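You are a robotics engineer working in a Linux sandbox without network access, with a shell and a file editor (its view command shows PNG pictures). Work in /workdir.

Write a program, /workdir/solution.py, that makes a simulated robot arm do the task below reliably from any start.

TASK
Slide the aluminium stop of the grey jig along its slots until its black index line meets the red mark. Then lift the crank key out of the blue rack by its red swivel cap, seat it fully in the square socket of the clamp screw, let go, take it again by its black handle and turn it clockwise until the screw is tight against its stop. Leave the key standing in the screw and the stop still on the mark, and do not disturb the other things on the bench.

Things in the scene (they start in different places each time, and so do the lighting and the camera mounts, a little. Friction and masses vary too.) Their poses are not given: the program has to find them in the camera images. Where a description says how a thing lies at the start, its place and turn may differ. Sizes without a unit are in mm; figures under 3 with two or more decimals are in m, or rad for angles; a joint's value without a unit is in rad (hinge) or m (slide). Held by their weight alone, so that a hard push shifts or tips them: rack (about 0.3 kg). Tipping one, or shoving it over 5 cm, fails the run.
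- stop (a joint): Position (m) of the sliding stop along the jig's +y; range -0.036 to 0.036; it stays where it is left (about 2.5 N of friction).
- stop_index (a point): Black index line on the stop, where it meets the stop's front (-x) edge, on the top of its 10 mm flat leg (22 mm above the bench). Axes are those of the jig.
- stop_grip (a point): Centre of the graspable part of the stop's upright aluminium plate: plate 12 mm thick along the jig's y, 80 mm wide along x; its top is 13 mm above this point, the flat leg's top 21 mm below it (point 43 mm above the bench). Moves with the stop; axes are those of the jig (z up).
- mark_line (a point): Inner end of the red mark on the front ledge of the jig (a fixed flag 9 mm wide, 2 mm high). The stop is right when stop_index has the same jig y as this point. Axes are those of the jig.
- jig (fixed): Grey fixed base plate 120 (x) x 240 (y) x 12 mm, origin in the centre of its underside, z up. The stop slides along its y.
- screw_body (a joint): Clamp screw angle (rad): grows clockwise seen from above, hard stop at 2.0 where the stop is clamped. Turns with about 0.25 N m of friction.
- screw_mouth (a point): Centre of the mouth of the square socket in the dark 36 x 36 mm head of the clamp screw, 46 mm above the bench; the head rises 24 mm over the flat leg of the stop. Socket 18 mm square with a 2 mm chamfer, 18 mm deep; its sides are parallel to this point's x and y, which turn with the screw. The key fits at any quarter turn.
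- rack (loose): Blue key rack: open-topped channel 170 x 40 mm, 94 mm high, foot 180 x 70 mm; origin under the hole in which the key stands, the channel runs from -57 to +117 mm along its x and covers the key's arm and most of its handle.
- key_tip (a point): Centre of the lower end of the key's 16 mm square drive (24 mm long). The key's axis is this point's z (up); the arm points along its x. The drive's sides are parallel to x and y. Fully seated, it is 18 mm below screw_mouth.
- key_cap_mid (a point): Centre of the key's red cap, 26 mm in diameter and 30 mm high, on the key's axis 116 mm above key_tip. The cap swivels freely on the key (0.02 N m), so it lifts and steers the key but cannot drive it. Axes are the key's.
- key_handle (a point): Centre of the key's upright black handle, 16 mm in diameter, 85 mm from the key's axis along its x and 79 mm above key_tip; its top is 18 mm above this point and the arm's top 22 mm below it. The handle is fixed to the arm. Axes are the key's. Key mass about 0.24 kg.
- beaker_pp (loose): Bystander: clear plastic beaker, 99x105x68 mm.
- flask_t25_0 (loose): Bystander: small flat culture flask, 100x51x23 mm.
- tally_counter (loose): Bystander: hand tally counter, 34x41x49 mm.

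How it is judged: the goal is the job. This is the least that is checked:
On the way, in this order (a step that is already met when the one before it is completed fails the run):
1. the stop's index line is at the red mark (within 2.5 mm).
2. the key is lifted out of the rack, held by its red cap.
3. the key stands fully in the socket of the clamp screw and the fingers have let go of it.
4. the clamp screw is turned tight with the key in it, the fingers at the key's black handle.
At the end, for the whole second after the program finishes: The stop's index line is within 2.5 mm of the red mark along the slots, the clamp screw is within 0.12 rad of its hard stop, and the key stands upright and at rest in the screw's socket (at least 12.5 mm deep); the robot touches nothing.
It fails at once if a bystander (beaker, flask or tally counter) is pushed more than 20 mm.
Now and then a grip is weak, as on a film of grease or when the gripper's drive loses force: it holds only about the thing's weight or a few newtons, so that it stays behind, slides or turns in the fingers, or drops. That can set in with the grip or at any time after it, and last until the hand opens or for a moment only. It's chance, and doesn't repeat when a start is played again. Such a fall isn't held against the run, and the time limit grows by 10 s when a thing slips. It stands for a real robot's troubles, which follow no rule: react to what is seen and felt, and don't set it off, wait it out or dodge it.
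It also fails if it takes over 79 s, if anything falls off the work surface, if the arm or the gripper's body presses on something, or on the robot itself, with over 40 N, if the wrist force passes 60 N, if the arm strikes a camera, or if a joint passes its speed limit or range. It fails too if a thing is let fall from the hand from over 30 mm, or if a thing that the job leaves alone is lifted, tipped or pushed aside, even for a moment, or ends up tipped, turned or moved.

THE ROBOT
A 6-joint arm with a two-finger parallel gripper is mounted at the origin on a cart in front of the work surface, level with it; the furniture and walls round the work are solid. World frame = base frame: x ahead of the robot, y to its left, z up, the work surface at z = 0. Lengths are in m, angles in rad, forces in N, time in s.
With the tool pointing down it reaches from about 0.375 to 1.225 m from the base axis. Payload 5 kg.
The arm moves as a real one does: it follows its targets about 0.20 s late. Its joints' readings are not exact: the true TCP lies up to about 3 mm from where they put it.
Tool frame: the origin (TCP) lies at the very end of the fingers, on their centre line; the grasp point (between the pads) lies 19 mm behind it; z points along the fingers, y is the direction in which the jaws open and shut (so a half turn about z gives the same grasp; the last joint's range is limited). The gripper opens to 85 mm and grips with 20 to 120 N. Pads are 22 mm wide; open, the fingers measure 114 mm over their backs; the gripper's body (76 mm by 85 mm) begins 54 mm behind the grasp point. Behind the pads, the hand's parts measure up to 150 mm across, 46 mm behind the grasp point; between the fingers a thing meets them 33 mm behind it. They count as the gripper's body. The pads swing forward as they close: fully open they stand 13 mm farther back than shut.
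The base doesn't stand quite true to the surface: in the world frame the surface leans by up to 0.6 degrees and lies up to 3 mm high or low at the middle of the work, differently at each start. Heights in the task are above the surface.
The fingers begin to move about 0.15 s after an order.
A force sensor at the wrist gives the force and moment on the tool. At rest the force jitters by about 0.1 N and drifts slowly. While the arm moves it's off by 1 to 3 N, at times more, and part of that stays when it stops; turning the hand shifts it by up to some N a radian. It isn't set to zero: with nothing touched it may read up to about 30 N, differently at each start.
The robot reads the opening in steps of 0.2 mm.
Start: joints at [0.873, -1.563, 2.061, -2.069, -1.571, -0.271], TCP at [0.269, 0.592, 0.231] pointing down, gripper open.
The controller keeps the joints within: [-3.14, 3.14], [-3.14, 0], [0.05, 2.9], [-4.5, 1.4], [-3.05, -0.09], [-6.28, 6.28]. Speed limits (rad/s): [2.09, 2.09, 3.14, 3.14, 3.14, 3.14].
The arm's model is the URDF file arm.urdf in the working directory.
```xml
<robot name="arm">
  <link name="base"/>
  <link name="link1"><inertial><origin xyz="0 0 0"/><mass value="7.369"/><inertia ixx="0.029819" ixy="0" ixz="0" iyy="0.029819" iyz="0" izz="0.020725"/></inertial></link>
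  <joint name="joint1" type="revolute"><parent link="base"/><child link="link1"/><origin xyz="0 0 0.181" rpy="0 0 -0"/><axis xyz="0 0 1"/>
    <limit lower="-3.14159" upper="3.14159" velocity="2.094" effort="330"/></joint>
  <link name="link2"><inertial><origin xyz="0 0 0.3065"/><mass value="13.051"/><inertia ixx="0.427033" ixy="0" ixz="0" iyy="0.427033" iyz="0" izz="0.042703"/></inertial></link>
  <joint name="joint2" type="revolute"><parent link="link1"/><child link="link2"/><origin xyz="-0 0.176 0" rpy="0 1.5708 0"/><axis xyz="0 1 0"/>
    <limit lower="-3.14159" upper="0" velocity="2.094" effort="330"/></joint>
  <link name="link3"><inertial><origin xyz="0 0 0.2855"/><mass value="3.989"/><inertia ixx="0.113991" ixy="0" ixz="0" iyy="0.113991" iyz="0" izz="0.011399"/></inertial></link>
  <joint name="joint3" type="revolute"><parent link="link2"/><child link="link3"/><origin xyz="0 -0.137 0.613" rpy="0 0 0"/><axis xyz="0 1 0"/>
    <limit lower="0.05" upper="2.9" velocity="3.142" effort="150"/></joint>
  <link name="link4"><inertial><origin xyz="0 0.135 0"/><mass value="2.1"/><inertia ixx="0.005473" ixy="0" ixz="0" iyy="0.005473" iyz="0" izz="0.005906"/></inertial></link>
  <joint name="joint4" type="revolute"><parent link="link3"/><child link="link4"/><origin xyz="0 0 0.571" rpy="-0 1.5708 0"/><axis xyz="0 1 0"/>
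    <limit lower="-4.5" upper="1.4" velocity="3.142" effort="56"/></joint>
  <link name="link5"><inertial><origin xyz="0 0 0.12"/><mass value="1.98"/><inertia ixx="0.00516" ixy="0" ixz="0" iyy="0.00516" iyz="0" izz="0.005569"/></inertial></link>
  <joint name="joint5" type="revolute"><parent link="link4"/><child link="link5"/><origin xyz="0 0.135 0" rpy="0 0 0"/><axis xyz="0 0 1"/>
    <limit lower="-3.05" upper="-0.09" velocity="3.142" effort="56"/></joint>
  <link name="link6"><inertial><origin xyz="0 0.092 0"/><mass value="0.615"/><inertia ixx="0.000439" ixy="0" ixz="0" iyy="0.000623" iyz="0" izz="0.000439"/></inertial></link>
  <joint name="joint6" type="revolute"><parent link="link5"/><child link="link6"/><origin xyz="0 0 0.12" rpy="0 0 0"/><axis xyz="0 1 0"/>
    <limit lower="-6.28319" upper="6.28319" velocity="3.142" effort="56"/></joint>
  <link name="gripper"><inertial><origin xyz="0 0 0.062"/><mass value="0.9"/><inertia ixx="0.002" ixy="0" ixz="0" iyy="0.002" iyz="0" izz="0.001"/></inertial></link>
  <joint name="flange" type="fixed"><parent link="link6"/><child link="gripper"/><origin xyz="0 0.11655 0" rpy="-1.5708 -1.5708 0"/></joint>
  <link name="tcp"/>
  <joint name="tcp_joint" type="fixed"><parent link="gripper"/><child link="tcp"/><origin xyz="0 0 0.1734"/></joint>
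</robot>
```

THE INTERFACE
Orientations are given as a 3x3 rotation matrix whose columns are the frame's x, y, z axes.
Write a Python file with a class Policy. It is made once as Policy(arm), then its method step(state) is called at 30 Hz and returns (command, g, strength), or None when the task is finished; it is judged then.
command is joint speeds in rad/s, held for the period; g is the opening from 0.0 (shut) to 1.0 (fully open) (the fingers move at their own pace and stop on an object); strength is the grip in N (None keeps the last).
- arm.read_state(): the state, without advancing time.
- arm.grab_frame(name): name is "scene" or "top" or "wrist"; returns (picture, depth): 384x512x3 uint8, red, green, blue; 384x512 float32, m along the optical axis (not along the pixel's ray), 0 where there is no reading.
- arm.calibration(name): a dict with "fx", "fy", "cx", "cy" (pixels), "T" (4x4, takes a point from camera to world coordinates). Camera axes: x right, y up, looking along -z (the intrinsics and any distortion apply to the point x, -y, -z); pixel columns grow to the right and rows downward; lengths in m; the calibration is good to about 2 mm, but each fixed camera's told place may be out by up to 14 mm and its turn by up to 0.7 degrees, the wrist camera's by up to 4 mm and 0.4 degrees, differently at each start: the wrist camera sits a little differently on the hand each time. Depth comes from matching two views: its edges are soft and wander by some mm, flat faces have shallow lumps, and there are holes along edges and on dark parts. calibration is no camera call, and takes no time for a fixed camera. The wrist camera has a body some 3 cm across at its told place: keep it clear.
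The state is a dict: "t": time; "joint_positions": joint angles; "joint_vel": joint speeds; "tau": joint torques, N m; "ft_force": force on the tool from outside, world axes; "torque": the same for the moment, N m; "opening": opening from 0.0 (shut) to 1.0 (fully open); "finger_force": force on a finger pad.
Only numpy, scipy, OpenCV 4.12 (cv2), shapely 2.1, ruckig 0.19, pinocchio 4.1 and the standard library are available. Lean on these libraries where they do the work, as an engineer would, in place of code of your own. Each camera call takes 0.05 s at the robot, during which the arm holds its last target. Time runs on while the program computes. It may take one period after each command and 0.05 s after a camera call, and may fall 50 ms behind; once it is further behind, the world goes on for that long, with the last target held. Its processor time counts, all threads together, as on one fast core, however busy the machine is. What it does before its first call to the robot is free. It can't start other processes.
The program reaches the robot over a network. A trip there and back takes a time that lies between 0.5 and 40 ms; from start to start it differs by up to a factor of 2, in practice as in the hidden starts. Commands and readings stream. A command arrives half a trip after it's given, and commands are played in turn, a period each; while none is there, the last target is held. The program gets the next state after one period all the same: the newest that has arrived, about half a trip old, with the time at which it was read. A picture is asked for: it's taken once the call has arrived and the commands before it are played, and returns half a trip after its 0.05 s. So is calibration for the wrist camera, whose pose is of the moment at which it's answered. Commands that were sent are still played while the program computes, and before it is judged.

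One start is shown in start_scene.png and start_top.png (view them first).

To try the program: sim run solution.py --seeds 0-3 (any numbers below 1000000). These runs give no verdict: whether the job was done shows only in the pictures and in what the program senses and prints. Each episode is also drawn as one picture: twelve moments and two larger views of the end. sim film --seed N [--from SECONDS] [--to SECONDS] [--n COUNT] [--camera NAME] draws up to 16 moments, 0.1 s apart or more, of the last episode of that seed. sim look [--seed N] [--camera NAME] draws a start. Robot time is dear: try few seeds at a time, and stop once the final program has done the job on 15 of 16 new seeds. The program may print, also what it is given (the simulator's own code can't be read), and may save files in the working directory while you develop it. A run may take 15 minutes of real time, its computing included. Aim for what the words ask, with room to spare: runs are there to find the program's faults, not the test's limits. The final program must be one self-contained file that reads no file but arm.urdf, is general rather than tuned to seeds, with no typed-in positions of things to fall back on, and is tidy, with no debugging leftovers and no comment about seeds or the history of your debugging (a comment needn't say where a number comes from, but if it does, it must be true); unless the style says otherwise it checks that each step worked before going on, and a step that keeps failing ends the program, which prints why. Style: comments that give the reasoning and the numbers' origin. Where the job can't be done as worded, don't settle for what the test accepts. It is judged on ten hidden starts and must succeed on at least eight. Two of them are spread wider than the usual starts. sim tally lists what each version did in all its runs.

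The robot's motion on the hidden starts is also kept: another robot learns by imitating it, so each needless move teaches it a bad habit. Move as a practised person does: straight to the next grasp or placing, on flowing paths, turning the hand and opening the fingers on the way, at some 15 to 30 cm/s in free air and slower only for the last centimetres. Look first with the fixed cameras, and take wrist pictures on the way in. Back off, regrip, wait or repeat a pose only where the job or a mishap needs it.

View /workdir/start_scene.png

View /workdir/start_top.png

```bash
cd /workdir; ls -la; sim --help; sim run --help; sim look --help; sim film --help; nproc; python3 -V; python3 -c "import matplotlib"
```

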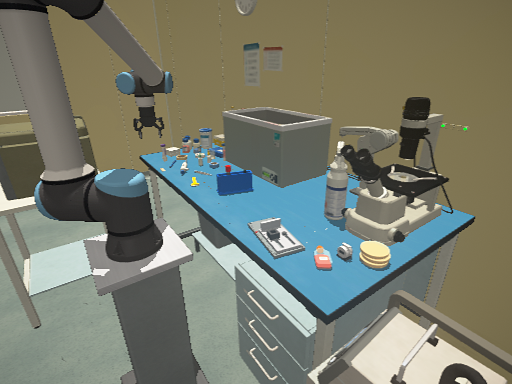

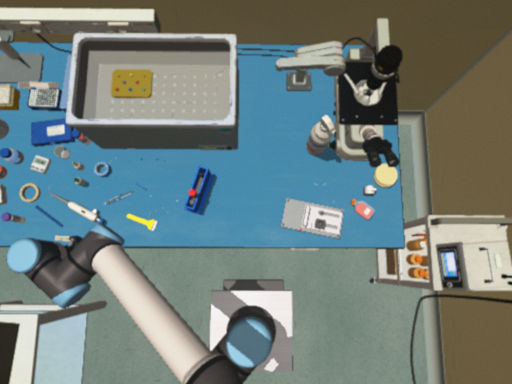

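```text
total 540
drwxr-xr-x  3 agent agent   4096 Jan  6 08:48 .
drwxr-xr-x 23 root  root    4096 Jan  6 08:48 ..
-rw-r--r--  1 agent agent   2861 Jan  1  1970 arm.urdf
drwxr-xr-x  2 agent agent   4096 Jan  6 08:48 pics
-rw-r--r--  1 agent agent 252281 Jan  1  1970 start_scene.png
-rw-r--r--  1 agent agent 282592 Jan  1  1970 start_top.png
usage: sim [-h] {run,look,film,tally} ...

positional arguments:
  {run,look,film,tally}

options:
  -h, --help            show this help message and exit
usage: sim run [-h] [--seeds SEEDS] [--film] program

positional arguments:
  program

options:
  -h, --help     show this help message and exit
  --seeds SEEDS
  --film
usage: sim look [-h] [--seed SEED] [--camera CAMERA]

options:
  -h, --help       show this help message and exit
  --seed SEED
  --camera CAMERA
usage: sim film [-h] [--seed SEED] [--from START] [--to STOP] [--n N]
                [--camera CAMERA]

options:
  -h, --help       show this help message and exit
  --seed SEED
  --from START
  --to STOP
  --n N
  --camera CAMERA
4
Python 3.13.15
Traceback (most recent call last):
  File "<string>", line 1, in <module>
    import matplotlib
ModuleNotFoundError: No module named 'matplotlib'
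```

```bash
cd /workdir; for s in 0 1 2 3 4 5; do sim look --seed $s --camera top; done; sim look --seed 0 --camera wrist; sim look --seed 0;  ls pics; sim tally
```

```text
picture: /workdir/pics/look_1.png
picture: /workdir/pics/look_2.png
picture: /workdir/pics/look_3.png
picture: /workdir/pics/look_4.png
picture: /workdir/pics/look_5.png
picture: /workdir/pics/look_6.png
picture: /workdir/pics/look_7.png
picture: /workdir/pics/look_8.png
look_1.png
look_2.png
look_3.png
look_4.png
look_5.png
look_6.png
look_7.png
look_8.png
no runs yet
```

```bash
cd /workdir; python3 -c "
import cv2,numpy as np
I=[cv2.imread(f'pics/look_{i}.png') for i in range(1,9)]
print([i.shape for i in I])
I=[cv2.resize(i,(512,384)) for i in I]+[np.zeros((384,512,3),np.uint8)]
cv2.imwrite('m.png',np.vstack([np.hstack(I[k:k+3]) for k in (0,3,6)]))"
```

View /workdir/m.png

```text
[(384, 512, 3), (384, 512, 3), (384, 512, 3), (384, 512, 3), (384, 512, 3), (384, 512, 3), (384, 512, 3), (384, 512, 3)]
```

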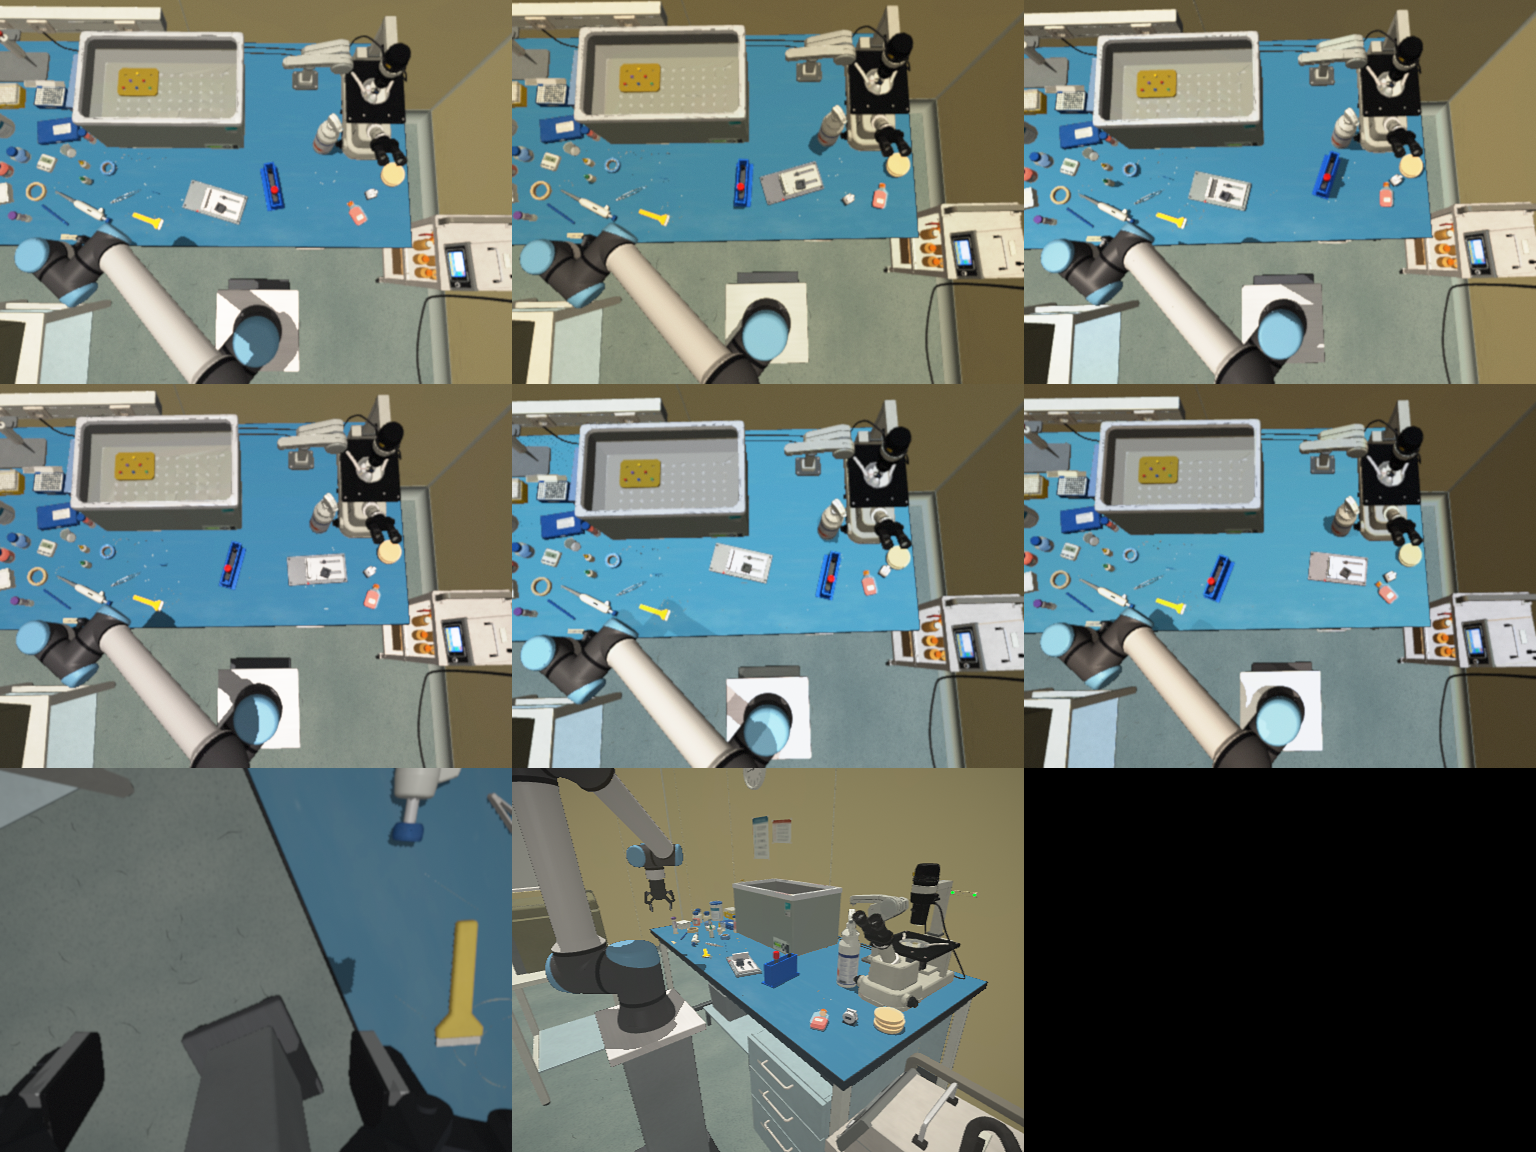

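```bash
cd /workdir; mkdir -p d; cat > dump.py <<'E'
import numpy as np, pickle, glob
class Policy:
    def __init__(s,arm): s.arm=arm
    def step(s,st):
        o={'st':st}
        for c in ('top','scene','wrist'):
            o[c]=(s.arm.grab_frame(c),s.arm.calibration(c)); print(c,o[c][1], s.arm.read_state()['t'])
        print(st)
        n=len(glob.glob('/workdir/d/s*.pkl'))
        import time
        pickle.dump(o,open('d/s%d.pkl'%int(time.time()*1000),'wb'))
        return None
E
time sim run dump.py --seeds 0-1; ls d
```

```text
seed 0: ran (1.47 s)
  peaks (forces smoothed over 0.04 s; joint_speed as a share of its limit): {'wrist_N': 0.03, 'joint_speed': 0.0}
  printed:
    top {'fx': 406.35356386526314, 'fy': 406.35356386526314, 'cx': 261.71341298195875, 'cy': 189.8138047090151, 'T': array([[-0.00310024,  0.98350968, -0.18082891,  0.25304492],
           [-0.99998685, -0.00378772, -0.00345661, -0.02154498],
           [-0.00408454,  0.18081581,  0.98350849,  1.64839019],
           [ 0.        ,  0.        ,  0.        ,  1.        ]])} 0.05
    scene {'fx': 289.4819010789224, 'fy': 289.4819010789224, 'cx': 257.86421555752895, 'cy': 192.5466285805335, 'T': array([[ 0.80489013,  0.25383718, -0.53639404, -0.15064993],
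           [-0.59212202,  0.28369651, -0.75425978, -0.97940459],
           [-0.03928606,  0.92470697,  0.3786471 ,  0.57401274],
           [ 0.        ,  0.        ,  0.        ,  1.        ]])} 0.1083
    wrist {'fx': 415.43269925890473, 'fy': 415.43269925890473, 'cx': 259.5288570667989, 'cy': 185.10353276188965, 'T': array([[ 9.11041546e-01,  3.95139479e-01,  1.17762866e-01,
             3.10767761e-01],
           [-4.12314199e-01,  8.73471828e-01,  2.58928497e-01,
             6.52854488e-01],
           [-5.49673897e-04, -2.84449920e-01,  9.58690743e-01,
             3.73894670e-01],
           [ 0.00000000e+00,  0.00000000e+00,  0.00000000e+00,
             1.00000000e+00]])} 0.1667
    {'t': 0.0, 'joint_positions': array([ 0.87299805, -1.56330085,  2.06120357, -2.06879942, -1.57079956,
           -0.27100521]), 'joint_vel': array([ 3.81634679e-04, -3.46947896e-04, -8.66498430e-04, -4.92198588e-05,
           -9.08198816e-04,  1.52749594e-04]), 'tau': array([-1.76064899e-02, -4.20973903e+01, -4.13531958e+01, -4.11444498e+00,
           -7.25456671e-03,  4.94863320e-03]), 'ft_force': array([ 2.33571654,  4.45757084, -7.46441025]), 'torque': array([ 0.10566812, -0.13635038, -0.04715381]), 'finger_force': 0.0, 'opening': 0.9988992974238876}
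seed 1: ran (1.46 s)
  peaks (forces smoothed over 0.04 s; joint_speed as a share of its limit): {'wrist_N': 0.03, 'joint_speed': 0.0}
  printed:
    top {'fx': 406.35356386526314, 'fy': 406.35356386526314, 'cx': 261.71341298195875, 'cy': 189.8138047090151, 'T': array([[-1.88111892e-02,  9.88004937e-01, -1.53272251e-01,
             2.56185388e-01],
           [-9.99819644e-01, -1.89891193e-02,  3.03074717e-04,
            -1.91454635e-02],
           [-2.61106574e-03,  1.53250309e-01,  9.88183953e-01,
             1.63689908e+00],
           [ 0.00000000e+00,  0.00000000e+00,  0.00000000e+00,
             1.00000000e+00]])} 0.05
    scene {'fx': 289.4819010789224, 'fy': 289.4819010789224, 'cx': 257.86421555752895, 'cy': 192.5466285805335, 'T': array([[ 0.80885153,  0.23555557, -0.53876969, -0.12636258],
           [-0.58792125,  0.30779275, -0.74807234, -0.9551596 ],
           [-0.0103832 ,  0.9218336 ,  0.38744676,  0.5772803 ],
           [ 0.        ,  0.        ,  0.        ,  1.        ]])} 0.1083
    wrist {'fx': 415.43269925890473, 'fy': 415.43269925890473, 'cx': 259.5288570667989, 'cy': 185.10353276188965, 'T': array([[ 9.11041527e-01,  3.95139533e-01,  1.17762839e-01,
             3.10767646e-01],
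           [-4.12314243e-01,  8.73471809e-01,  2.58928491e-01,
             6.52854629e-01],
           [-5.49636462e-04, -2.84449904e-01,  9.58690748e-01,
             3.73896565e-01],
           [ 0.00000000e+00,  0.00000000e+00,  0.00000000e+00,
             1.00000000e+00]])} 0.1583
    {'t': 0.0, 'joint_positions': array([ 0.87300041, -1.56329867,  2.06120026, -2.06880174, -1.57079894,
           -0.27099891]), 'joint_vel': array([-4.51450998e-04,  5.73249721e-05, -8.42319701e-04,  4.55827625e-05,
            6.25729054e-04,  9.32063201e-04]), 'tau': array([-4.42104165e-01, -4.13756263e+01, -4.15673807e+01, -4.13303058e+00,
            1.68901573e-03,  1.15245988e-02]), 'ft_force': array([ 0.65505472, -4.27211717, -1.92540849]), 'torque': array([-0.03489283,  0.02521223, -0.05050093]), 'finger_force': 0.0, 'opening': 0.9988992974238876}
2 run
s1799225411209.pkl
s1799225411325.pkl

real	0m3.506s
user	0m0.025s
sys	0m0.008s
```

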